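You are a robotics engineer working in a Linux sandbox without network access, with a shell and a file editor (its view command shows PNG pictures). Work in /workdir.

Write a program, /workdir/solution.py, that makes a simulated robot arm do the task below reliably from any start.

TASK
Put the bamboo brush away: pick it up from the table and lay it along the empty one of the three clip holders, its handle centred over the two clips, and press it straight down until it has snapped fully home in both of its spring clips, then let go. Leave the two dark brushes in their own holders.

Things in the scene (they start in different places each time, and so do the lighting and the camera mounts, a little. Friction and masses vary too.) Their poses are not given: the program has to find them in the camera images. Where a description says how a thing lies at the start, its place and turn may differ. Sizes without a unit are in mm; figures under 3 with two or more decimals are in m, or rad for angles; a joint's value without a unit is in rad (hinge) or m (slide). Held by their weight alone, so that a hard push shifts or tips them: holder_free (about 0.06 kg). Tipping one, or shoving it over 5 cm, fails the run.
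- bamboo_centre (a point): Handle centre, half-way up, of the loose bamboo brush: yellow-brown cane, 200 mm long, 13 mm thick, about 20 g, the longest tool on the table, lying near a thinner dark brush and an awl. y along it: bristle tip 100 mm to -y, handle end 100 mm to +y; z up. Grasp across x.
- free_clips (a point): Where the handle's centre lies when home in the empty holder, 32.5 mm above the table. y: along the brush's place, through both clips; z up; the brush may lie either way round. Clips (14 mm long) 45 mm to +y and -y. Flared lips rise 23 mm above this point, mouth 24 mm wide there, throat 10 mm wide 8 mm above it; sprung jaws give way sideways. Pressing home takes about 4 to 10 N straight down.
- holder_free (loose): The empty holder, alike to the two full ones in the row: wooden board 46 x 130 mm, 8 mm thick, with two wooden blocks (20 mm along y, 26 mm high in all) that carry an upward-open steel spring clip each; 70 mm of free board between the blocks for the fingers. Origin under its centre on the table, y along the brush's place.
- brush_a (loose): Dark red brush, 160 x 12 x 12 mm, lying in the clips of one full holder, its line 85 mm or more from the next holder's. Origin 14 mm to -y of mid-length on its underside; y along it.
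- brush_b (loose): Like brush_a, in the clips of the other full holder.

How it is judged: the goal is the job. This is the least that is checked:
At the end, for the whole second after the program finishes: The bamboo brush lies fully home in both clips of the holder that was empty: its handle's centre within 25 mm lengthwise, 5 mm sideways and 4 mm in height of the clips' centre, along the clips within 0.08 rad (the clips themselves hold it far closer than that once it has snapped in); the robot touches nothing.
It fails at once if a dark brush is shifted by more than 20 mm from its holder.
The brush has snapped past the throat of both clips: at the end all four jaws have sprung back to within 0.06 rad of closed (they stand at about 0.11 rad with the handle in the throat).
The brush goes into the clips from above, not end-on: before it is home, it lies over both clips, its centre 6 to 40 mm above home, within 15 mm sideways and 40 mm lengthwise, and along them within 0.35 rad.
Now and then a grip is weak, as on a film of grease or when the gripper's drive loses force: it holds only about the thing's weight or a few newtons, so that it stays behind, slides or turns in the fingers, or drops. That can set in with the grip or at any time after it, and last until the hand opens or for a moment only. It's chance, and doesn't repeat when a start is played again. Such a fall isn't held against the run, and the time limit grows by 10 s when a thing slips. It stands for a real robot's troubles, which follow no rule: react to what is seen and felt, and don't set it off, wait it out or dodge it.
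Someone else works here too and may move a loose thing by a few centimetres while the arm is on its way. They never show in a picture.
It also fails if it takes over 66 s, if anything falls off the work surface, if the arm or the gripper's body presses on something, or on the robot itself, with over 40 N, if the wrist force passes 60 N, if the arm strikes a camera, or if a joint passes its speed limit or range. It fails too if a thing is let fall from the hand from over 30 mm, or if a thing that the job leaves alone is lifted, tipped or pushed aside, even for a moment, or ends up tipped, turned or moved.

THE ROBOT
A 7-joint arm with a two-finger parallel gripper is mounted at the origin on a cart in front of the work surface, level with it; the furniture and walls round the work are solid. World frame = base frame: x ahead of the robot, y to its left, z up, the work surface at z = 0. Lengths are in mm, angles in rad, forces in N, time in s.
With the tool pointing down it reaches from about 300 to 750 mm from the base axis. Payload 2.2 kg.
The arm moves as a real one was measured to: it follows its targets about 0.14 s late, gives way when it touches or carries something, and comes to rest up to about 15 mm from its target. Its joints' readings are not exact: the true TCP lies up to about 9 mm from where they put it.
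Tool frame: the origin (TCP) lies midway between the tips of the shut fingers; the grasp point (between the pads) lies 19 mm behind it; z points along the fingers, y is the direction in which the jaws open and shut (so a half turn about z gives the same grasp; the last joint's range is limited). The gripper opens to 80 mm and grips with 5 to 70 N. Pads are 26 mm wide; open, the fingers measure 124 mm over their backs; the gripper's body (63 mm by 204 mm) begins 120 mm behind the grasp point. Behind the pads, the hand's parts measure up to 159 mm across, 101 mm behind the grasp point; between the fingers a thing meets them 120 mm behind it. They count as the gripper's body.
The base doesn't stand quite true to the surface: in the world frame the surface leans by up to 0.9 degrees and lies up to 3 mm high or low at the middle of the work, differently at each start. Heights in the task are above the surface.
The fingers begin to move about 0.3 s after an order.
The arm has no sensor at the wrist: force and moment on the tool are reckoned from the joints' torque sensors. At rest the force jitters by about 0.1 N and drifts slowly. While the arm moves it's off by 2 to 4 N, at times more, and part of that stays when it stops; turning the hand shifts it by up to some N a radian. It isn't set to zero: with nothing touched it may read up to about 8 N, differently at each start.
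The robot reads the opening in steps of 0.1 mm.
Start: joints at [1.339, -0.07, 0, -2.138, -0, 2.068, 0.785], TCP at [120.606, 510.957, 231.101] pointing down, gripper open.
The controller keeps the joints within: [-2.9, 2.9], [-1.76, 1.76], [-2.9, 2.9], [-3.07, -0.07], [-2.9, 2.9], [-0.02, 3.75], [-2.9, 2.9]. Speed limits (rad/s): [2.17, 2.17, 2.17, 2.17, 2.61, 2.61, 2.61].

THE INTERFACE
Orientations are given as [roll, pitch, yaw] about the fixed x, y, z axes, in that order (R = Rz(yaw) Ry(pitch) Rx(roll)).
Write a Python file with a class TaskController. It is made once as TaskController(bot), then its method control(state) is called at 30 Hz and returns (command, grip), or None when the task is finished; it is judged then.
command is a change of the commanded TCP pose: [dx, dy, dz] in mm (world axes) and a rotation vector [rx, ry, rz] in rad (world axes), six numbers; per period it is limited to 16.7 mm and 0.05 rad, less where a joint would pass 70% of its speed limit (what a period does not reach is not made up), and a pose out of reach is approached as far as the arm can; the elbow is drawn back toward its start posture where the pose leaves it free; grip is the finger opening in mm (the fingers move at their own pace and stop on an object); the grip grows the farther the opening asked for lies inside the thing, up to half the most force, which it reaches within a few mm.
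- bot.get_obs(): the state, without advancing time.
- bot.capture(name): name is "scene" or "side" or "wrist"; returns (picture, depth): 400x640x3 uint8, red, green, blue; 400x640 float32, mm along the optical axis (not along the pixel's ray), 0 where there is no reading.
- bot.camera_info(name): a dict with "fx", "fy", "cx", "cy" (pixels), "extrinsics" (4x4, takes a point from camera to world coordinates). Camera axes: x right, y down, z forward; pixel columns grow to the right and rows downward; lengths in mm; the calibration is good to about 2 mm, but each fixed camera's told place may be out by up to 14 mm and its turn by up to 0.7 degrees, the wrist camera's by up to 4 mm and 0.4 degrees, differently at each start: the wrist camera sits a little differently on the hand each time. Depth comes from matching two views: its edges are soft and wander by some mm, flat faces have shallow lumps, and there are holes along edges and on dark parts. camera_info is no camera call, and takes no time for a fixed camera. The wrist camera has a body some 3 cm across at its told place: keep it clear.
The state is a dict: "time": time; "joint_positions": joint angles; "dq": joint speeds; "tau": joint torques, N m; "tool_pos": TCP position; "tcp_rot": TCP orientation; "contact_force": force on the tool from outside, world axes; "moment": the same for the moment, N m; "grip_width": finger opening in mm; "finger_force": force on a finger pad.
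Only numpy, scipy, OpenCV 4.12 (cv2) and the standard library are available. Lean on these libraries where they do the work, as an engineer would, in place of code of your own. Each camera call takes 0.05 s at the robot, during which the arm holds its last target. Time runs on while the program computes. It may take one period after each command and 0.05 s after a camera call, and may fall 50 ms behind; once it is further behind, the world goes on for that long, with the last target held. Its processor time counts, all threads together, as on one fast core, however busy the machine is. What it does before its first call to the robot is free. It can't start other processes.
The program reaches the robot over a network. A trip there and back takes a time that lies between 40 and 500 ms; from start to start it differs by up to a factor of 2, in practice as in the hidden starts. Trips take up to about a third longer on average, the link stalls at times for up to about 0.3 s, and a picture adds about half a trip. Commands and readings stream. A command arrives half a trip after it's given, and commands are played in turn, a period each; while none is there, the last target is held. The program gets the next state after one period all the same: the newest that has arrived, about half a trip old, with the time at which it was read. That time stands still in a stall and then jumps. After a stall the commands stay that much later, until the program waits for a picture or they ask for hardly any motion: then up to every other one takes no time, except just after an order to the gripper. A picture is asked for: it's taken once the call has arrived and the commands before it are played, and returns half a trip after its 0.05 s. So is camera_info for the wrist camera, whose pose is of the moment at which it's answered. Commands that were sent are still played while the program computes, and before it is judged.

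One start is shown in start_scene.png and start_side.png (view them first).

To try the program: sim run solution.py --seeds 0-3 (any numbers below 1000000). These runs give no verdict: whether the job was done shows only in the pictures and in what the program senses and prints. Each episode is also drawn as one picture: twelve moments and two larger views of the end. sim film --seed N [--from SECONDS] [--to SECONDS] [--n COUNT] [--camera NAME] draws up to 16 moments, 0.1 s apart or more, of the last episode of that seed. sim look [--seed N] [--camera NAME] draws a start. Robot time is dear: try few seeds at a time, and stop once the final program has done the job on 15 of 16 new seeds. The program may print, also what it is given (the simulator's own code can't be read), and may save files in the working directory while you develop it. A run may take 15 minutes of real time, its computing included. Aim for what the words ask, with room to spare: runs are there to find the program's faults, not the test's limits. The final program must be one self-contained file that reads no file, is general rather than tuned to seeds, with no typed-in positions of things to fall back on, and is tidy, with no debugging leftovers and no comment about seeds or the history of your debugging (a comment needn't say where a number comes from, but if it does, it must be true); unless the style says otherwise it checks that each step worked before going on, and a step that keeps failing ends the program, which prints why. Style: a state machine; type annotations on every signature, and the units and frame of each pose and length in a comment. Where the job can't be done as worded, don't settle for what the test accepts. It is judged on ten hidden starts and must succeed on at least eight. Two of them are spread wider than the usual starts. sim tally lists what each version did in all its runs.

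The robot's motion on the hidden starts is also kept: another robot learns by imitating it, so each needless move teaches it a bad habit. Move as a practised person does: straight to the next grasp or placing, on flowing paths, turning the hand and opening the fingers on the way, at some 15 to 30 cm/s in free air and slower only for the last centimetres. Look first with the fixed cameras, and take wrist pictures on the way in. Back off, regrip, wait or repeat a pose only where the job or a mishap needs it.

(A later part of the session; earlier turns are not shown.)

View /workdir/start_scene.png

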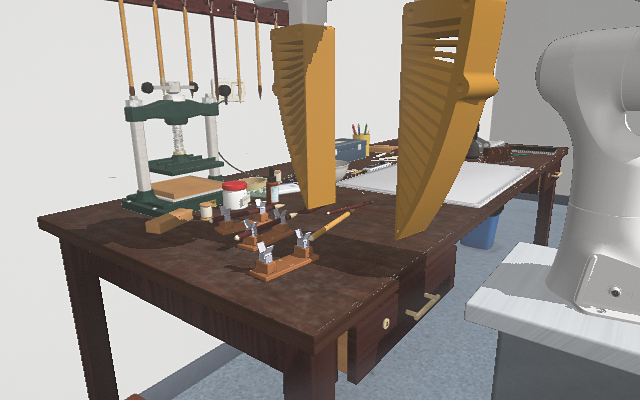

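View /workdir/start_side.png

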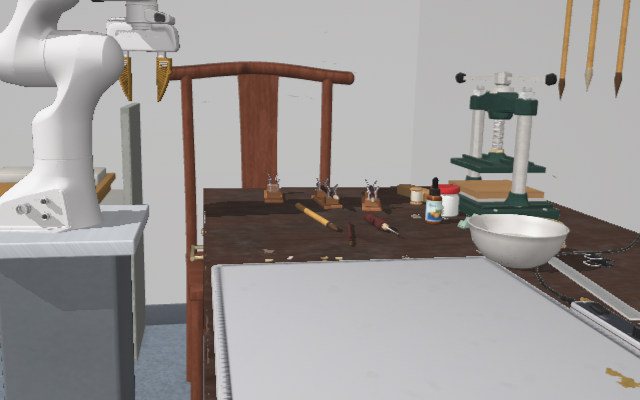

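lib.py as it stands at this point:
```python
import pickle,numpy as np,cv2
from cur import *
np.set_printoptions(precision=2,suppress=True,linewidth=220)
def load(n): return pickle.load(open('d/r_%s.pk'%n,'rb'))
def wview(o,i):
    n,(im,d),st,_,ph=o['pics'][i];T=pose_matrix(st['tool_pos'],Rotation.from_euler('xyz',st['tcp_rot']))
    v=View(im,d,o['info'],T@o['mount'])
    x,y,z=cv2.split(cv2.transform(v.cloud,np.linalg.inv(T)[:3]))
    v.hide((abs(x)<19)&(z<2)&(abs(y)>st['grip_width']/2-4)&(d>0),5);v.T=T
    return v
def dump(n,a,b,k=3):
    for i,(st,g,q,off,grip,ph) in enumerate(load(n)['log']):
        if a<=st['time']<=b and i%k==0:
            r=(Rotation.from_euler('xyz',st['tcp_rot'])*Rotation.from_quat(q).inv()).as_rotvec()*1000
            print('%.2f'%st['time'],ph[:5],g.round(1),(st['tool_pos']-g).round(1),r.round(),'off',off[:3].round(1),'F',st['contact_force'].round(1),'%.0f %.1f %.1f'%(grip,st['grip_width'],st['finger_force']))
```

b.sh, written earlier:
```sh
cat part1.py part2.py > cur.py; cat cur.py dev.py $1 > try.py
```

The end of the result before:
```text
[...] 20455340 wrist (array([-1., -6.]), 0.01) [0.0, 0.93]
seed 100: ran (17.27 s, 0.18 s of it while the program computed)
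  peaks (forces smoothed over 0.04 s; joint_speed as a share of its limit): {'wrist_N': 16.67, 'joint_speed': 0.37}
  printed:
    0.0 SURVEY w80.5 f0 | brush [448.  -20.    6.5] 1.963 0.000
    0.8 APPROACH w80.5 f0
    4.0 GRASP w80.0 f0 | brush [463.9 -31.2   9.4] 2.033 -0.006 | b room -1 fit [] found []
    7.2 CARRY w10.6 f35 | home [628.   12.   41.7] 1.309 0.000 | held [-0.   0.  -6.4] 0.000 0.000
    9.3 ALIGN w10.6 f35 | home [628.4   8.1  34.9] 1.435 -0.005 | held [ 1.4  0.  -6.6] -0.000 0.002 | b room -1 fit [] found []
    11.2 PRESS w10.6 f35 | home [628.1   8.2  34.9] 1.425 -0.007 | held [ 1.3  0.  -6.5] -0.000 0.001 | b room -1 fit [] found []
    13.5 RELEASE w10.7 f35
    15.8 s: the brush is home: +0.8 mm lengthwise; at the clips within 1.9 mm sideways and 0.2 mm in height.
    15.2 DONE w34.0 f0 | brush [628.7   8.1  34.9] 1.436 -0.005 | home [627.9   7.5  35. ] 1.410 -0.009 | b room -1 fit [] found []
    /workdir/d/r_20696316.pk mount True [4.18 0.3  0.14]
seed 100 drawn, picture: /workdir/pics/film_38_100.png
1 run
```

```bash
cd /workdir; python3 - <<'E'
from lib import *
rows=[]
for n in (19152208,20145497,20288895,20696316):
    o=load(n);p=[p for p in o['pics'] if p[0]=='scene'][0];v=View(*p[1],p[3],p[3]['extrinsics']);H=spot_holders(v,np.array([540.,0]),np.array([340.,640]));print([(l.centre.round(),round(l.yaw,2),round(f,2)) for l,f in H])
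    im=v.picture.copy()
    for l,f in H:
        a,b=v.project(np.array([l.centre-72*l.axis,l.centre+72*l.axis]));cv2.line(im,tuple(a.round().astype(int)),tuple(b.round().astype(int)),(0,255,0),1)
    r=cv2.applyColorMap((ramp(v.red-v.yellow,0,.5)*255).astype('u1'),cv2.COLORMAP_TURBO)
    rows.append(cv2.resize(np.vstack([im[180:290,190:380,::-1],r[180:290,190:380]]),None,fx=2.5,fy=2.5))
cv2.imwrite('a.png',np.hstack(rows))
E
```

View /workdir/a.png

```text
[(array([592., 212.,  32.]), 1.57, 0.0), (array([644., 144.,  33.]), 2.75, 0.19), (array([484., 108.,  30.]), 1.57, 0.96)]
[(array([572., 224.,  36.]), 1.57, 0.0), (array([504., 116.,  36.]), 2.62, 0.3), (array([472., 192.,  34.]), 1.31, 1.0)]
[(array([500., 184.,  29.]), 1.7, 0.0), (array([420., 124.,  28.]), 1.57, 0.26), (array([664., 160.,  31.]), 1.57, 0.7)]
[(array([628.,  12.,  42.]), 1.31, 0.44), (array([544., 172.,  42.]), 1.57, 0.96), (array([408., 172.,  43.]), 1.83, 0.85)]
```

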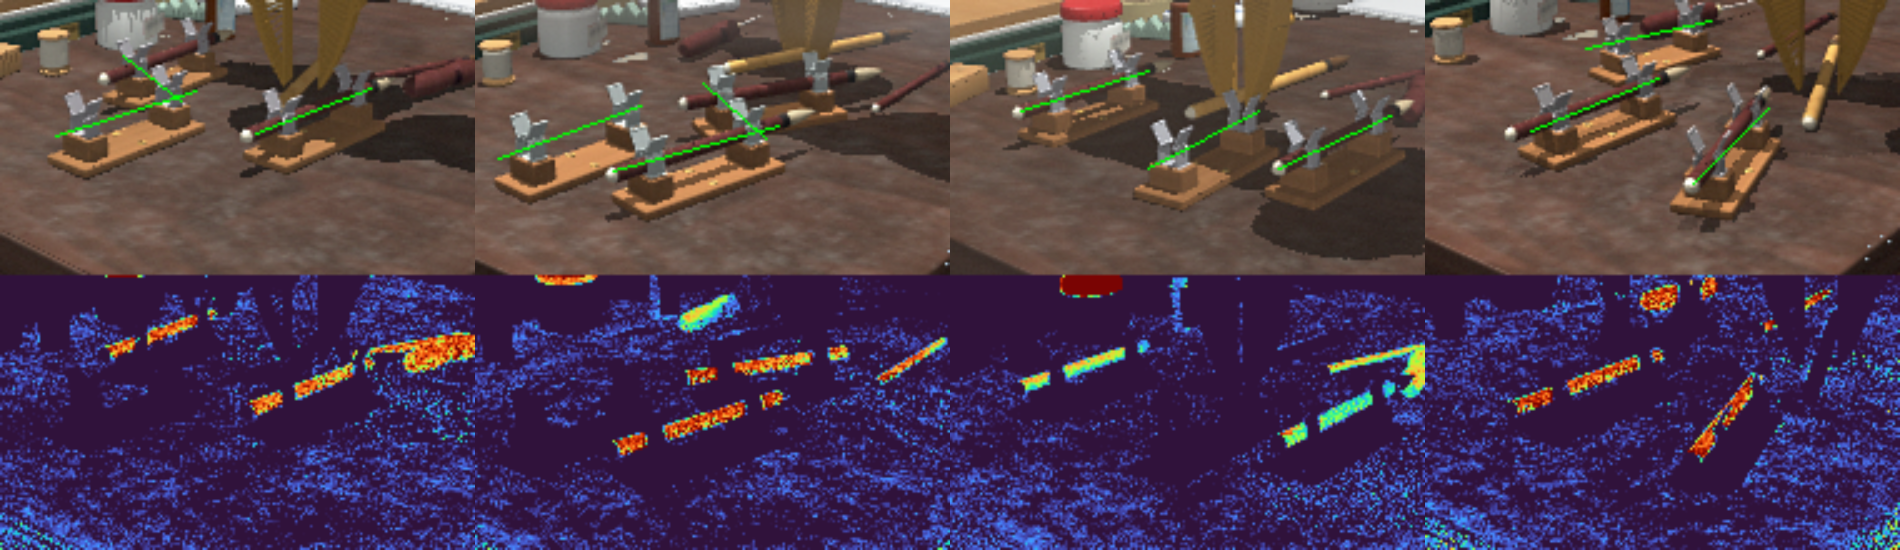

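```bash
cd /workdir && sh b.sh && cat cur.py
```

```bash
cd /workdir && cat t11.py; cat dev.py; sim tally | tail -30; ls d | head -50
```

```text
"""Pick up the bamboo brush and press it into the empty clip holder.

Lengths are in mm, angles in rad, forces in N and times in s. Frames:
  world   the robot's base as its joint readings give it: x ahead, y left, z up;
  tool    origin between the fingertips, z along the fingers, y across the jaws,
          x along a held brush, toward the wrist camera's side;
  camera  x right, y down, z forward.
A "height" is measured from the table plane that the camera in question sees.
"""
from __future__ import annotations

from collections import Counter, deque
from dataclasses import dataclass
from enum import Enum, auto
from typing import Any, Callable, Generator

import cv2
import numpy as np
from scipy.optimize import least_squares
from scipy.spatial.transform import Rotation

cv2.setNumThreads(1)

Array = np.ndarray
UP = np.array([0.0, 0.0, 1.0])  # world
PERIOD = 1 / 30                 # s

# The things, mm.
BRUSH_RADIUS = 6.5
CANE_HALF_LENGTH = 100.0        # the yellow handle; ferrule and bristles come on top
BOARD_HALF_LENGTH, BOARD_HALF_WIDTH, BOARD_HEIGHT = 65.0, 23.0, 8.0
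CLIP_OFFSET = 45.0              # along the holder, from its centre
HOME_HEIGHT = 32.5              # the handle's centre when home
LIP_HEIGHT = 55.5

# The robot, mm.
PAD_HALF_WIDTH = 13.0           # along tool x
FULL_OPENING = 80.0
GRASP_OPENING = 34.0
GRASP_DEPTH = 7.0               # of the brush's centre behind the fingertips, which just graze the table
REACH = (270.0, 790.0)          # from the base axis; things are sought in this ring


class TaskFailure(Exception):
    """The job cannot go on; the message says why."""


# --------------------------------------------------------------------------- geometry

def unit(vector: Array) -> Array:
    return vector / np.linalg.norm(vector, axis=-1, keepdims=True)


def heading(yaw: float) -> Array:
    """The level unit vector (world) at this yaw."""
    return np.array([np.cos(yaw), np.sin(yaw), 0.0])


def pointing_down(yaw: float) -> Rotation:
    """Tool orientation (tool to world) with the fingers down and tool x at this yaw."""
    return Rotation.from_euler("xyz", [np.pi, 0.0, yaw])


def pose_matrix(position: Array, rotation: Rotation) -> Array:
    """4x4 transform, mm, in the frame that position and rotation are given in."""
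    pose = np.eye(4)
    pose[:3, :3], pose[:3, 3] = rotation.as_matrix(), position
    return pose


def transform(pose: Array, points: Array) -> Array:
    """Apply a 4x4 transform to points (..., 3), mm."""
    return points @ pose[:3, :3].T.astype(points.dtype) + pose[:3, 3].astype(points.dtype)


def ramp(value: Array | float, low: float, high: float) -> Array:
    """0 at `low`, 1 at `high`, linear in between."""
    return np.clip((value - low) / (high - low), 0.0, 1.0)


def within_reach(x: Array, y: Array) -> Array:
    """Whether places (world, mm) lie ahead of the robot and within its reach."""
    return (x > REACH[0]) & (x * x + y * y < REACH[1] ** 2)


@dataclass
class Line:
    """A long thing: its centre (mm) and unit axis, in the world frame unless said otherwise."""
    centre: Array
    axis: Array

    @property
    def yaw(self) -> float:
        return float(np.arctan2(self.axis[1], self.axis[0]))

    def moved(self, pose: Array) -> Line:
        """The line in the frame that this 4x4 transform (mm) leads to."""
        return Line(transform(pose, self.centre), pose[:3, :3] @ self.axis)

    def split(self, points: Array) -> tuple[Array, Array]:
        """Distances of points along the line from its centre, and away from it, mm."""
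        along = (points - self.centre) @ self.axis
        away = points - self.centre - along[..., None] * self.axis
        return along, np.linalg.norm(away, axis=-1)


# ------------------------------------------------------------------------- perception

class View:
    """A colour and depth picture with its table plane and its colours relative to the table's."""

    def __init__(self, picture: Array, depth: Array, info: dict[str, Any], pose: Array) -> None:
        # depth: mm along the optical axis; pose: camera to world, mm.
        self.picture, self.depth = picture, depth
        self.focal = np.array([info["fx"], info["fy"]])      # pixels
        self.principal = np.array([info["cx"], info["cy"]])  # pixels
        self.hidden = np.zeros(depth.shape, bool)            # pixels covered by the hand
        self.log_colour = cv2.LUT(picture, np.log(np.arange(256, dtype=np.float32) + 2))
        red, green, blue = cv2.split(self.log_colour)
        # Ratios of the colours, unlike the colours themselves, hardly change in a shadow.
        self.warmth, self.yellow, self.red = red - blue, green - blue, red - green
        on_table = self.place(pose)
        for channel in (self.warmth, self.yellow, self.red):
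            channel -= np.median(channel[::4, ::4][on_table])
        glaring = (picture[..., 1] >= 250) & (picture[..., 2] < 220)  # overexposed, yet still yellow
        self.yellow[glaring] = np.maximum(self.yellow[glaring], 0.3)

    def place(self, pose: Array) -> Array:
        """Set the camera's pose (camera to world, mm) and fit the table plane.

        Returns which pixels of every fourth row and column show the table.
        """
        self.pose = pose
        rows, columns = np.indices(self.depth.shape, np.float32)
        (fx, fy), (cx, cy) = self.focal.tolist(), self.principal.tolist()
        local = cv2.merge([(columns - cx) / fx * self.depth, (rows - cy) / fy * self.depth, self.depth])
        self.cloud = cv2.transform(local, pose[:3])          # world, mm
        x, y, z = np.moveaxis(self.cloud[::4, ::4], -1, 0)
        colour = self.log_colour[::4, ::4]
        brown = colour[..., 0] - colour[..., 2] > 0.1
        likely = (self.depth[::4, ::4] > 0) & brown & within_reach(x, y) & (np.abs(z) < 40)
        self.plane = np.array([0.0, 0.0, np.median(z[likely]) if likely.any() else 0.0])
        for tolerance in (10.0, 5.0, 3.0, 2.0):
            inliers = likely & (np.abs(z - self.table_z(x, y)) < tolerance)
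            if inliers.sum() < 100:
                raise TaskFailure("the camera does not see the table")
            design = np.column_stack([x[inliers], y[inliers], np.ones(inliers.sum())])
            self.plane = np.linalg.lstsq(design, z[inliers], rcond=None)[0]
        self.height = self.cloud[..., 2] - self.table_z(self.cloud[..., 0], self.cloud[..., 1])
        return inliers

    def table_z(self, x: Array | float, y: Array | float) -> Array:
        """World z of the table at world x and y, mm."""
        slope_x, slope_y, level = self.plane.tolist()
        return slope_x * x + slope_y * y + level

    def above_table(self, xy: Array, height: Array | float) -> Array:
        """World points (mm) at a height over world places (..., 2 or 3)."""
        x, y = xy[..., 0], xy[..., 1]
        return np.stack([x, y, self.table_z(x, y) + height], axis=-1)

    def height_of(self, point: Array) -> float:
        """Height of a world point, mm."""
        return float(point[2] - self.table_z(point[0], point[1]))

    def project(self, points: Array, pose: Array | None = None) -> Array:
        """Pixels (column, row) of points, mm, in the frame that the camera's pose is given in."""
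        local = transform(np.linalg.inv(self.pose if pose is None else pose), points)
        return local[..., :2] / np.maximum(local[..., 2:], 1.0) * self.focal + self.principal

    def sees(self, pixels: Array) -> Array:
        """Whether pixels (n, m, 2) lie in the picture and clear of the hand."""
        return sample((~self.hidden).astype(np.float32), pixels) > 0.99

    def hide(self, mask: Array, margin: int) -> None:
        """Mark pixels, and a margin (pixels) round them, as covered by the hand."""
        self.hidden |= cv2.dilate(mask.astype(np.uint8), np.ones((2 * margin + 1,) * 2, np.uint8)) > 0


def sample(image: Array, pixels: Array) -> Array:
    """Interpolate an image at pixels (n, m, 2); zero outside it."""
    return cv2.remap(image, pixels.astype(np.float32), None, cv2.INTER_LINEAR)


def locate_edges(view: View, pixels: Array, outward: Array, search: int) -> tuple[Array, Array]:
    """Find where yellow ends, within `search` pixels of each pixel along its outward normal.

    Returns the edge points (pixels, to a fraction) and which of them are clear edges.
    """
    steps = np.arange(-search - 2, search + 2.1, 0.5)
    profile = sample(view.yellow, pixels[:, None] + steps[:, None] * outward[:, None])
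    drop = profile[:, :-8] - profile[:, 8:]
    drop = cv2.blur(drop, (5, 1))
    rough = pixels + steps[4:-4][drop.argmax(axis=1), None] * outward
    steps = np.arange(-3.5, 3.6, 0.5)
    across = rough[:, None] + steps[:, None] * outward[:, None]
    colour = sample(view.picture, across).astype(float)
    inside, outside = colour[:, :2].mean(1, keepdims=True), colour[:, -2:].mean(1, keepdims=True)
    contrast = ((inside - outside) ** 2).sum(-1) + 1e-6
    share = ((colour - outside) * (inside - outside)).sum(-1) / contrast
    shift = (np.clip(share, 0, 1).mean(axis=1) - 0.5) * len(steps) * 0.5
    clear = (drop.max(axis=1) > 0.12) & (contrast[:, 0] > 12 ** 2) & view.sees(across).all(axis=1)
    return rough + shift[:, None] * outward, clear


def image_normals(view: View, points: Array, along: Array, outward: Array,
                  pose: Array | None = None) -> tuple[Array, Array]:
    """Pixels of points on edges that run `along`, and the edges' outward unit normals in the picture."""
    pixels = view.project(points, pose)
    tangent = unit(view.project(points + along, pose) - pixels)
    normal = tangent[:, ::-1] * [1, -1]
    side = np.sign(((view.project(points + outward, pose) - pixels) * normal).sum(-1))
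    return pixels, normal * side[:, None]


def calibrate_mount(view: View, told: Array, opening: float) -> Array | None:
    """Correct the wrist camera's pose (camera to tool, mm) by the outline of the open fingers."""
    outline = []  # tool frame, mm: a point on a pad's edge, the edge's direction, and the way out of the finger
    for side in (-1, 1):
        y, inward = side * opening / 2, (0, -side, 0)
        outline += [((x, y, 0), (1, 0, 0), inward) for x in np.linspace(-9, 8, 16)]
        outline += [((-PAD_HALF_WIDTH, y, z), (0, 0, 1), inward) for z in np.linspace(-10, -85, 24)]
    points, along, outward = np.array(outline).transpose(1, 0, 2)
    spread = np.array([2.5, 2.5, 2.5, 0.004, 0.004, 0.004])  # of the mount: mm and rad

    def corrected(change: Array) -> Array:
        return told @ pose_matrix(change[:3], Rotation.from_rotvec(change[3:]))

    change = np.zeros(6)
    for search in (18, 4):
        pixels, normals = image_normals(view, points, along, outward, corrected(change))
        edges, clear = locate_edges(view, pixels, normals, search)
        if clear.sum() < len(points) / 2:
            return None

        def misfit(trial: Array) -> Array:
            gaps = ((view.project(points, corrected(trial)) - edges) * normals).sum(-1)
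            return np.concatenate([gaps[clear] / 0.5, trial / spread])

        change = least_squares(misfit, change, loss="soft_l1", x_scale=spread, max_nfev=12).x
    return corrected(change) if np.all(np.abs(change) < 3 * spread) else None


class TopView:
    """A square grid over the table, on which patterns are matched at every place and yaw."""

    def __init__(self, view: View, low: Array, high: Array, cell: float, yaw_count: int) -> None:
        # low, high: the corners, world x and y in mm; cell: mm.
        self.view, self.cell = view, cell
        self.places = np.stack(np.meshgrid(np.arange(low[0], high[0], cell),
                                           np.arange(low[1], high[1], cell)), axis=-1)
        self.yaws = np.arange(yaw_count) * np.pi / yaw_count
        self.reachable = within_reach(self.places[..., 0], self.places[..., 1])

    def layer(self, feature: Array, height: float, unseen: float = 0.0) -> Array:
        """A feature of the picture laid onto the plane at this height (mm)."""
        pixels = self.view.project(self.view.above_table(self.places, height))
        return sample(np.where(self.view.hidden, np.float32(0), feature - unseen), pixels) + unseen

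    def at_both_ends(self, layer: Array, distance: float, size: float) -> Array:
        """Scores (yaw, row, column): the lesser of the layer's means over two patches (mm) fore and aft."""
        means = cv2.blur(layer, (round(size / self.cell),) * 2)
        shifts = [np.column_stack([np.eye(2), heading(yaw)[:2] * distance / self.cell]) for yaw in self.yaws]
        return np.stack([np.minimum(*(cv2.warpAffine(means, shift * [1, 1, side], means.shape[::-1])
                                      for side in (-1, 1))) for shift in shifts])

    def match(self, layer: Array, pattern: Callable[[Array, Array], Array], radius: float) -> Array:
        """Scores (yaw, row, column) of a pattern over |along| and |across| (mm) of this radius."""
        count = int(radius / self.cell)
        y, x = np.mgrid[-count:count + 1, -count:count + 1] * self.cell
        padded = np.pad(layer, count)
        kernels = (pattern(np.abs(x * np.cos(yaw) + y * np.sin(yaw)),
                           np.abs(y * np.cos(yaw) - x * np.sin(yaw))) for yaw in self.yaws)
        return np.stack([cv2.matchTemplate(padded, kernel.astype(np.float32), cv2.TM_CCORR)
                         for kernel in kernels])

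    def best(self, scores: Array, height: float) -> tuple[Line, float]:
        """The reachable place with the best score, as a line at this height (mm), and the score."""
        scores = scores * self.reachable
        turn, row, column = np.unravel_index(scores.argmax(), scores.shape)
        centre = self.view.above_table(self.places[row, column], height)
        return Line(centre, heading(self.yaws[turn])), float(scores[turn, row, column])


def mean_over(region: Array) -> Array:
    """Kernel that averages over a region."""
    return region / region.sum()


def spot_brush(view: View) -> Line | None:
    """Roughly where the bamboo brush lies on the table (world, mm), from a fixed camera."""
    def bar(along: Array, across: Array) -> Array:
        beside = (along < CANE_HALF_LENGTH) & (across > 20) & (across < 32)
        beyond = (along > CANE_HALF_LENGTH) & (along < CANE_HALF_LENGTH + 25) & (across < 7)
        return (mean_over((along < CANE_HALF_LENGTH) & (across < 7))
                - 0.6 * mean_over(beside) - 0.2 * mean_over(beyond))

    # Cane has a yellower hue than the holders' wood, and lies lower than the clutter.
    hue = cv2.cvtColor(view.picture.astype(np.float32), cv2.COLOR_RGB2HSV)[..., 0]  # degrees
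    cane = ramp(view.yellow, 0.08, 0.25) * ramp(hue, 27.5, 31.0)
    cane *= (view.height < 30) | (view.depth == 0)
    top = TopView(view, np.array([200.0, -600.0]), np.array([880.0, 600.0]), 4.0, 24)
    line, score = top.best(top.match(top.layer(cane, BRUSH_RADIUS), bar, 128), BRUSH_RADIUS)
    return line if score > 0.25 else None
< truncated lines 305-786 >
...0.0]), np.array([340.0, 640.0]))
        self.holders = deque(line for line, _ in holders)
        self.home = self.holders[0] if self.holders else None

    def inspect(self) -> Generator[None, None, Phase | None]:
        """Measure the held brush and the holder in one wrist picture. Returns a remedy if one is needed."""
        view = yield from self.wrist_view()
        in_hand = (view.depth > 0) & (view.height > LIP_HEIGHT + 6)
        brush = find_brush(view, in_hand)
        if self.grip_lost():
            return self.lose_brush()
        if brush is None:
            return self.setback("the brush cannot be seen in the fingers", Phase.SET_DOWN)
        seen = brush.moved(np.linalg.inv(self.arm.pose))
        # Flat pads keep it in their middle plane.
        self.held = Line(seen.centre * [1, 0, 1], unit(seen.axis * [1, 0, 1]) * np.sign(seen.axis[0]))
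        shift, slope = self.held.centre[0], self.held.axis[2]
        behind_tips = shift * slope - self.held.centre[2]  # mm, between the pads
        if abs(shift) > 27 or abs(slope) > 0.3 or behind_tips > 16:
            return self.setback("the brush has slid or turned in the fingers", Phase.SET_DOWN)
        view.hide(in_hand, 4)
        home = fit_holder(view, self.home) if self.home_measured else None
        if home is None:
            holders = spot_holders(view, self.home.centre, np.array([240.0, 170.0]), self.home.yaw)
            empty = [line for line, full in holders if full < 0.35]
            home = next(filter(None, (fit_holder(view, line) for line in empty)), None)
            if home is None:
                self.home_measured = False
                if not empty:
                    self.holders.rotate(-1)
                self.home = (empty or self.holders)[0]
                self.look_height = min(self.look_height + 50, CARRY_HEIGHT + 100)
                return self.setback("no empty holder is in clear view", Phase.CARRY)
        self.home, self.home_measured = facing(home, self.arm.yaw), True
        return None

    # Helpers.

    def grip_lost(self) -> bool:
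        return self.arm.opening < BRUSH_RADIUS

    def lose_brush(self) -> Phase:
        """Note the place over which the brush left the fingers."""
        self.brush = Line(self.view.above_table(self.arm.position, BRUSH_RADIUS), heading(self.arm.yaw))
        return self.setback("the brush slipped out of the fingers", Phase.SEARCH)

    def close_on_brush(self, opening: float) -> Generator[None, None, bool]:
        """Grip, once more if the grip feels weak. On failure the fingers are left at `opening` (mm)."""
        arm = self.arm
        arm.trimming = False
        for _ in range(2):
            arm.grip = 0.0
            yield
            if self.home is None:  # the fingers close meanwhile, and the hand is out of the picture's way
                self.list_holders("scene")
            narrow = yield from arm.hold(2.0, lambda: arm.opening < 2 * BRUSH_RADIUS + 2)
            firm = yield from arm.hold(0.3, lambda: arm.pad_force > 15.0)
            on_brush = narrow and not self.grip_lost()
            if on_brush and firm:
                break
            arm.grip = opening
            yield from arm.hold(1.5, lambda: arm.opening > opening - 3)
            if not on_brush:
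                break
        arm.trimming = True
        return on_brush and firm

    def let_go(self) -> Motion:
        """Open the fingers; they are slow to start, which leaves time to take the load off the arm."""
        arm = self.arm
        arm.grip = GRASP_OPENING
        rest = arm.position - 1.5 * UP  # world, mm
        for goal, push in zip(np.linspace(arm.goal, rest, 8), np.linspace(arm.push, 0.0, 8)):
            arm.goal, arm.push = goal, push
            yield
        if not (yield from arm.hold(3.0, lambda: arm.opening > 2 * BRUSH_RADIUS + 2)):
            raise TaskFailure("the fingers do not open")

    def raised(self, height: float) -> list[Array]:
        """The corner (world, mm) straight above the tool at this height, unless it is about as high already."""
        corner = self.view.above_table(self.arm.goal, height)
        return [corner] if corner[2] > self.arm.goal[2] + 15 else []

    def placing_pose(self, line: Line, rise: float, slack: float = 14.0) -> tuple[Array, Rotation]:
        """Tool position (world, mm) and orientation that hold the brush `rise` mm over a line.

        The fingers keep within `slack` mm of the line's centre, by default between a holder's
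        blocks, even if that leaves the brush a little off centre.
        """
        pitch = float(np.clip(np.arcsin(self.held.axis[2]), -0.5, 0.5))
        rotation = pitched_along(line.axis) * Rotation.from_euler("y", pitch)
        centre = rotation.apply(self.held.centre)  # from the tool, in world axes
        shift = centre @ line.axis
        return line.centre + rise * UP - centre + (shift - np.clip(shift, -slack, slack)) * line.axis, rotation

    def lies_in_clips(self, brush: Line) -> bool:
        """Whether the brush lies along the holder in the mouths of both clips, or deeper."""
        if not self.home_measured:
            return False
        along, across, rise = self.clip_errors(brush)
        along_both = np.abs(across).max() < 6 and rise.max() < 22
        return bool(along_both and (abs(along) < 22 or abs(along) < 60 and rise.min() < 5))

    def clip_errors(self, brush: Line) -> tuple[float, Array, Array]:
        """The brush against its home, mm: lengthwise, and sideways and upward at each clip."""
        clips = self.home.centre + np.outer([-CLIP_OFFSET, CLIP_OFFSET], self.home.axis)
        gaps = brush.centre + np.outer(brush.split(clips)[0], brush.axis) - clips
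        along = float(self.home.split(brush.centre)[0])
        if abs(brush.axis @ self.home.axis) < 0.9:
            along = np.inf
        return along, gaps @ np.cross(UP, self.home.axis), gaps[:, 2]

    # Phases.

    def survey(self) -> Step:
        arm = self.arm
        self.wrist_info = self.bot.camera_info("wrist")
        self.mount = np.linalg.inv(arm.pose) @ self.wrist_info["extrinsics"]
        brush = spot_brush(self.fixed_view("side")) or spot_brush(self.fixed_view("scene"))
        if brush is None:
            return self.setback("the fixed cameras do not show the bamboo brush", Phase.SURVEY)
        # A fixed camera's heights are less true than the table is level.
        self.brush = Line(np.array([*brush.centre[:2], BRUSH_RADIUS]), brush.axis)
        yield
        return Phase.APPROACH

    def approach(self) -> Step:
        arm = self.arm
        expected = facing(self.brush, arm.yaw)
        arm.grip = FULL_OPENING
        spot = expected.centre + (LOOK_HEIGHT - BRUSH_RADIUS) * UP  # world, mm
        yield from arm.glide([spot], pointing_down(expected.yaw), turn_until=30.0)
        brush = self.lying_brush((yield from self.wrist_view()))
        if brush is None:
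            return self.setback("the brush is not under the hand", Phase.SEARCH)
        self.brush = brush
        return Phase.GRASP

    def search(self) -> Step:
        arm = self.arm
        for height in (LOOK_HEIGHT + 35, LOOK_HEIGHT + 150):
            spot = self.view.above_table(self.brush.centre, height)  # world, mm
            for _ in arm.glide([*self.raised(CARRY_HEIGHT), spot], pointing_down(arm.yaw), turn_from=50.0):
                if self.view.height_of(arm.goal) > LIP_HEIGHT:
                    arm.grip = FULL_OPENING
                yield
            yield from arm.hold(1.5, lambda: arm.opening > FULL_OPENING - 20)
            brush = self.lying_brush((yield from self.wrist_view()))
            if brush is not None:
                self.brush = brush
                near = np.linalg.norm((brush.centre - arm.position)[:2]) < 60 and height < 150
                return Phase.GRASP if near else Phase.APPROACH
        brush = spot_brush(self.fixed_view("side")) or spot_brush(self.fixed_view("scene"))
        if brush is None:
            return self.setback("no camera shows the brush", Phase.SEARCH)
        self.brush = Line(self.view.above_table(brush.centre, BRUSH_RADIUS), brush.axis)
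        return Phase.APPROACH

    def grasp(self) -> Step:
        arm, brush = self.arm, self.brush
        in_clips = self.lies_in_clips(brush)
        shift, opening = plan_grasp(self.view, brush)
        arm.grip = opening
        if in_clips:
            shift = float(brush.split(self.home.centre)[0])
        rotation = pitched_along(brush.axis)
        down = rotation.apply([0.0, 0.0, 1.0])
        tips = brush.centre + shift * brush.axis + GRASP_DEPTH * down  # world, mm

        def touching() -> bool:
            return arm.pad_force > 0.6

        def arrived() -> bool:
            return touching() or (tips - arm.position) @ down < 1.7

        clear = min(50.0, 0.7 * (tips - arm.goal) @ down)  # mm, the straight last stretch
        yield from arm.glide([tips - clear * down, tips], rotation, speed=90.0, last_speed=15.0,
                             turn_until=0.6 * clear, stop=touching)
        yield from arm.hold(2.5, arrived)
        if (tips - arm.position) @ down > 5.5:
            arm.goal = arm.position
            return self.setback("the fingers stopped short of the brush", Phase.SEARCH)
        if not (yield from self.close_on_brush(opening)):
            return self.setback("the fingers did not close firmly on the brush", Phase.SEARCH)
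        # A brush that lies in the clips already is pressed where it is.
        centre = np.array([0.0 if in_clips else -shift, 0.0, (brush.centre - arm.position) @ down])
        self.held = Line(centre, np.array([1.0, 0.0, 0.0]))
        self.pickup = self.pickup or brush
        return Phase.PRESS if in_clips else Phase.CARRY

    def carry(self) -> Step:
        arm = self.arm
        for camera in ("scene", "side"):
            if self.home is None:
                yield from arm.glide(self.raised(CARRY_HEIGHT) or [arm.goal])
                self.list_holders(camera)
        if self.home is None:
            raise TaskFailure("the fixed cameras show no holder")
        home = self.home = facing(self.home, arm.yaw)
        # Short of the holder and to one side, the camera is over it and sees it past fingers and brush.
        rotation = pointing_down(home.yaw)
        spot = self.view.above_table(home.centre + rotation.apply([-55.0, 24.0, 0.0]), self.look_height)  # world, mm
        height = max(CARRY_HEIGHT, self.view.height_of(arm.goal))
        if not (yield from arm.glide([*self.raised(height), spot], rotation, speed=240.0,
                                     turn_from=65.0, stop=self.grip_lost)):
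            return self.lose_brush()
        return (yield from self.inspect()) or Phase.ALIGN

    def align(self) -> Step:
        arm = self.arm
        position, rotation = self.placing_pose(self.home, HOVER_RISE)  # world, mm
        corner = np.array([*position[:2], max(position[2], arm.goal[2] - 5)])
        if not (yield from arm.glide([corner, position], rotation, speed=150.0, last_speed=20.0,
                                     turn_until=10.0, stop=self.grip_lost)):
            return self.lose_brush()
        remedy = yield from self.inspect()
        if remedy is not None:
            return remedy
        position, _ = self.placing_pose(self.home, HOVER_RISE)
        if np.linalg.norm((position - arm.position)[:2]) > 8.0:
            return self.setback("the holder is not under the brush", Phase.ALIGN)
        return Phase.PRESS

    def press(self) -> Step:
        arm = self.arm
        seat, rotation = self.placing_pose(self.home, 0.0)  # the tool with the brush home: world, mm
        free_force = arm.lift_force                         # N, with nothing touched

        def rise() -> float:
            """Of the brush over its home (mm), if it has not moved in the fingers."""
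            return float(arm.position[2] - seat[2])

        def ended() -> bool:
            force = arm.lift_force - free_force
            seated = force > SEATED_FORCE and rise() < 2.5
            return seated or force > JAMMED_FORCE or rise() < -7.0 or self.grip_lost()

        over = np.array([*seat[:2], arm.goal[2] - 5.0])
        for _ in arm.glide([over, seat], rotation, speed=30.0, turn_until=TOUCH_RISE + 8, stop=ended):
            arm.trimming = rise() > TOUCH_RISE
            if arm.trimming:
                free_force += 0.1 * (arm.lift_force - free_force)
            arm.push = 0.4 * PRESS_FORCE * float(ramp(arm.goal[2] - seat[2], TOUCH_RISE - 3, 0.0))
            yield
        arm.trimming = False
        if not (yield from arm.bear_down(PRESS_FORCE, ended)):
            yield from arm.bear_down(JAMMED_FORCE, ended)
        return Phase.RELEASE

    def release(self) -> Step:
        arm = self.arm
        yield from self.let_go()
        yield from arm.glide([self.view.above_table(arm.goal, LOOK_HEIGHT)], speed=180.0, last_speed=40.0)
        brush = self.lying_brush((yield from self.wrist_view()))
        if brush is None:
            self.brush = self.home
            return self.setback("the brush is not in sight after letting go", Phase.SEARCH)
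        self.brush = brush
        along, across, rise = self.clip_errors(brush)
        if abs(along) > 60 or np.abs(across).max() > 5 or np.abs(rise).max() > 4:
            return self.setback("the brush is not home in both clips", Phase.GRASP)
        if abs(along) > 25:
            raise TaskFailure(f"the brush has snapped in {abs(along):.0f} mm off centre")
        print(f"{arm.time:.1f} s: the brush is home: {along:+.1f} mm lengthwise; at the clips within "
              f"{np.abs(across).max():.1f} mm sideways and {np.abs(rise).max():.1f} mm in height.")
        return Phase.DONE

    def set_down(self) -> Step:
        arm, place = self.arm, facing(self.pickup, self.arm.yaw)
        position, rotation = self.placing_pose(place, 0.0, slack=np.inf)  # world, mm
        # High enough for a drooping end to pass over the holders.
        height = CARRY_HEIGHT + 40
        above = self.view.above_table(position, height)
        if not (yield from arm.glide([*self.raised(height), above, above - 20 * UP], rotation,
                                     turn_from=30.0, last_speed=50.0, stop=self.grip_lost)):
            return self.lose_brush()
        free_force = arm.lift_force

        def landed() -> bool:
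            return arm.lift_force - free_force > 9.0 or self.view.height_of(arm.position) < 3.0

        # Lowering the fingertips to the table also levels a brush that hangs aslant.
        arm.trimming = False
        yield from arm.glide([self.view.above_table(position, 0.0)], speed=60.0, last_speed=15.0,
                             stop=lambda: landed() or self.grip_lost())
        if not (yield from arm.hold(arm.delay, landed)):
            yield from arm.bear_down(SEATED_FORCE, landed)
        yield from self.let_go()
        self.brush = place
        return Phase.SEARCH
```

```text
from lib import *
import glob
for f in sorted(glob.glob('d/r_*.pk')):
    n=f[4:-3]
    if int(n)<19100000: continue
    o=load(n);L=[l for l in o['log'] if l[5]=='PRESS']
    if not L: continue
    g=L[-1][1];y=yaw_of(Rotation.from_quat(L[-1][2]));done=set()
    for i,p in enumerate(o['pics']):
        if p[0]=='wrist':
            if p[4]!='CARRY':continue
            v=wview(o,i);v.hide((v.depth>0)&(v.height>61.5),4);H=spot_holders(v,g+[15,-20,0],np.array([240.,170]),y+.1)
        else:
            v=View(*p[1],p[3],p[3]['extrinsics']);H=spot_holders(v,np.array([540.,0]),np.array([340.,640]))
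        print(n,p[0],H and ((H[0][0].centre-g)[:2].round(),round(H[0][0].yaw-y,2)),[round(x[1],2) for x in H])


import pickle as _pk, time as _t
_Base = TaskController
class _Bot:
    def __init__(s, bot, rec): s.b = bot; s.rec = rec; s.owner = None
    def get_obs(s): return s.b.get_obs()
    def camera_info(s, n): return s.b.camera_info(n)
    def capture(s, n):
        r = s.b.capture(n); s.rec.append((n, r, s.b.get_obs(), s.b.camera_info(n) if n != 'wrist' else None, s.owner.phase.name)); return r
class TaskController(_Base):
    def __init__(s, bot):
        s.pics = []; s.log = []; s.seen = {}; b = _Bot(bot, s.pics); b.owner = s; s.phase = None; s.last = None; s.lastview = None
        np.set_printoptions(precision=2, suppress=True, linewidth=200)
        super().__init__(b)
    def control(s, st):
        hook = globals().get('HOOK')
        try: r = super().control(st)
        except Exception:
            import traceback; print(traceback.format_exc()); r = None
        if hook and r is not None: r = hook(s, st, r)
        a = s.arm
        s.log.append((st, a.goal.copy(), a.goal_rotation.as_quat(), a.offset.copy(), a.grip, s.phase.name))
        if s.phase is not s.last or r is None:
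            s.last = s.phase; o = '%.1f %s w%.1f f%.0f' % (st['time'], s.phase.name, a.opening, a.pad_force)
            for k in ('brush', 'home', 'held', 'dbg_seen', 'dbg_trip', 'dbg_press', 'dbg_final'):
                v = getattr(s, k, None)
                if v is not None and s.seen.get(k) is not v:
                    s.seen[k] = v
                    o += ' | %s %s' % (k.replace('dbg_', ''), '%s %.3f %.3f' % (v.centre.round(1), v.yaw, v.axis[2]) if isinstance(v, Line) else ' '.join(str(np.round(x, 2)) for x in v))
            if s.view is not None and s.view is not s.lastview:
                s.lastview = v = s.view
                o += ' | b%s room %s fit %s found %s' % (' '.join(str(x) for x in getattr(v, 'dbg_brush', ())), np.round(getattr(v, 'dbg_room', -1), 1), np.round(getattr(v, 'dbg', (0,))[1:], 2), [(round(x, 2), round(y, 2)) for x, y, _ in getattr(v, 'found', [])])
            print(o)
        if r is None:
            n = '/workdir/d/r_%d.pk' % (int(_t.time() * 1000) % 100000000); print(n, 'mount', s.mount_calibrated, s.mount[:3, 3] - [73.5, -24.39, -185.1])
            _pk.dump(dict(log=s.log, pics=s.pics, mount=s.mount, info=s.wrist_info), open(n, 'wb'))
        return r
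versions 1-2: 8 runs
version 3, try.py: 2 runs, on seeds 0-1; peak wrist force 2 N, highest fall 77 mm, largest shift of a thing to be left alone 18 mm
version 4, try.py: 2 runs, on seeds 0-1; peak wrist force 2 N, highest fall 0 mm, largest shift of a thing to be left alone 0 mm
version 5, try.py: 2 runs, on seeds 0-1; peak wrist force 21 N, highest fall 0 mm, largest shift of a thing to be left alone 0 mm
version 6, try.py: 4 runs, on seeds 0,2-4; peak wrist force 27 N, highest fall 0 mm, largest shift of a thing to be left alone 0 mm
version 7, try.py: 6 runs, on seeds 5-10; peak wrist force 19 N, highest fall 0 mm, largest shift of a thing to be left alone 0 mm
version 8, tryA.py: 1 runs, on seeds 11; peak wrist force 18 N, highest fall 81 mm, largest shift of a thing to be left alone 0 mm
version 9, tryB.py: 1 runs, on seeds 12; peak wrist force 14 N, highest fall 0 mm, largest shift of a thing to be left alone 0 mm
version 10, tryC.py: 1 runs, on seeds 13; peak wrist force 16 N, highest fall 0 mm, largest shift of a thing to be left alone 0 mm
version 11, tryD.py: 1 runs, on seeds 14; peak wrist force 18 N, highest fall 0 mm, largest shift of a thing to be left alone 0 mm
version 12, tryE.py: 1 runs, on seeds 15; peak wrist force 16 N, highest fall 0 mm, largest shift of a thing to be left alone 0 mm
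version 13, solution.py as it stands: 8 runs, on seeds 100-107; peak wrist force 18 N, highest fall 0 mm, largest shift of a thing to be left alone 0 mm
version 14, try.py: 1 runs, on seeds 100; peak wrist force 17 N, highest fall 0 mm, largest shift of a thing to be left alone 0 mm
e1.pk
p_1799217019004.pk
p_1799217019076.pk
p_1799217019348.pk
p_1799217020258.pk
p_1799217029751.pk
p_1799217030270.pk
p_1799220608428.pk
r_18086150.pk
r_18088458.pk
r_18282169.pk
r_18294904.pk
r_18423045.pk
r_18428031.pk
r_19147866.pk
r_19152208.pk
r_19154462.pk
r_19166960.pk
r_19818313.pk
r_19818833.pk
r_19821309.pk
r_19827452.pk
r_19847318.pk
r_19849726.pk
r_20083937.pk
r_20145497.pk
r_20216203.pk
r_20288895.pk
r_20455340.pk
r_20696316.pk
s100.pk
```

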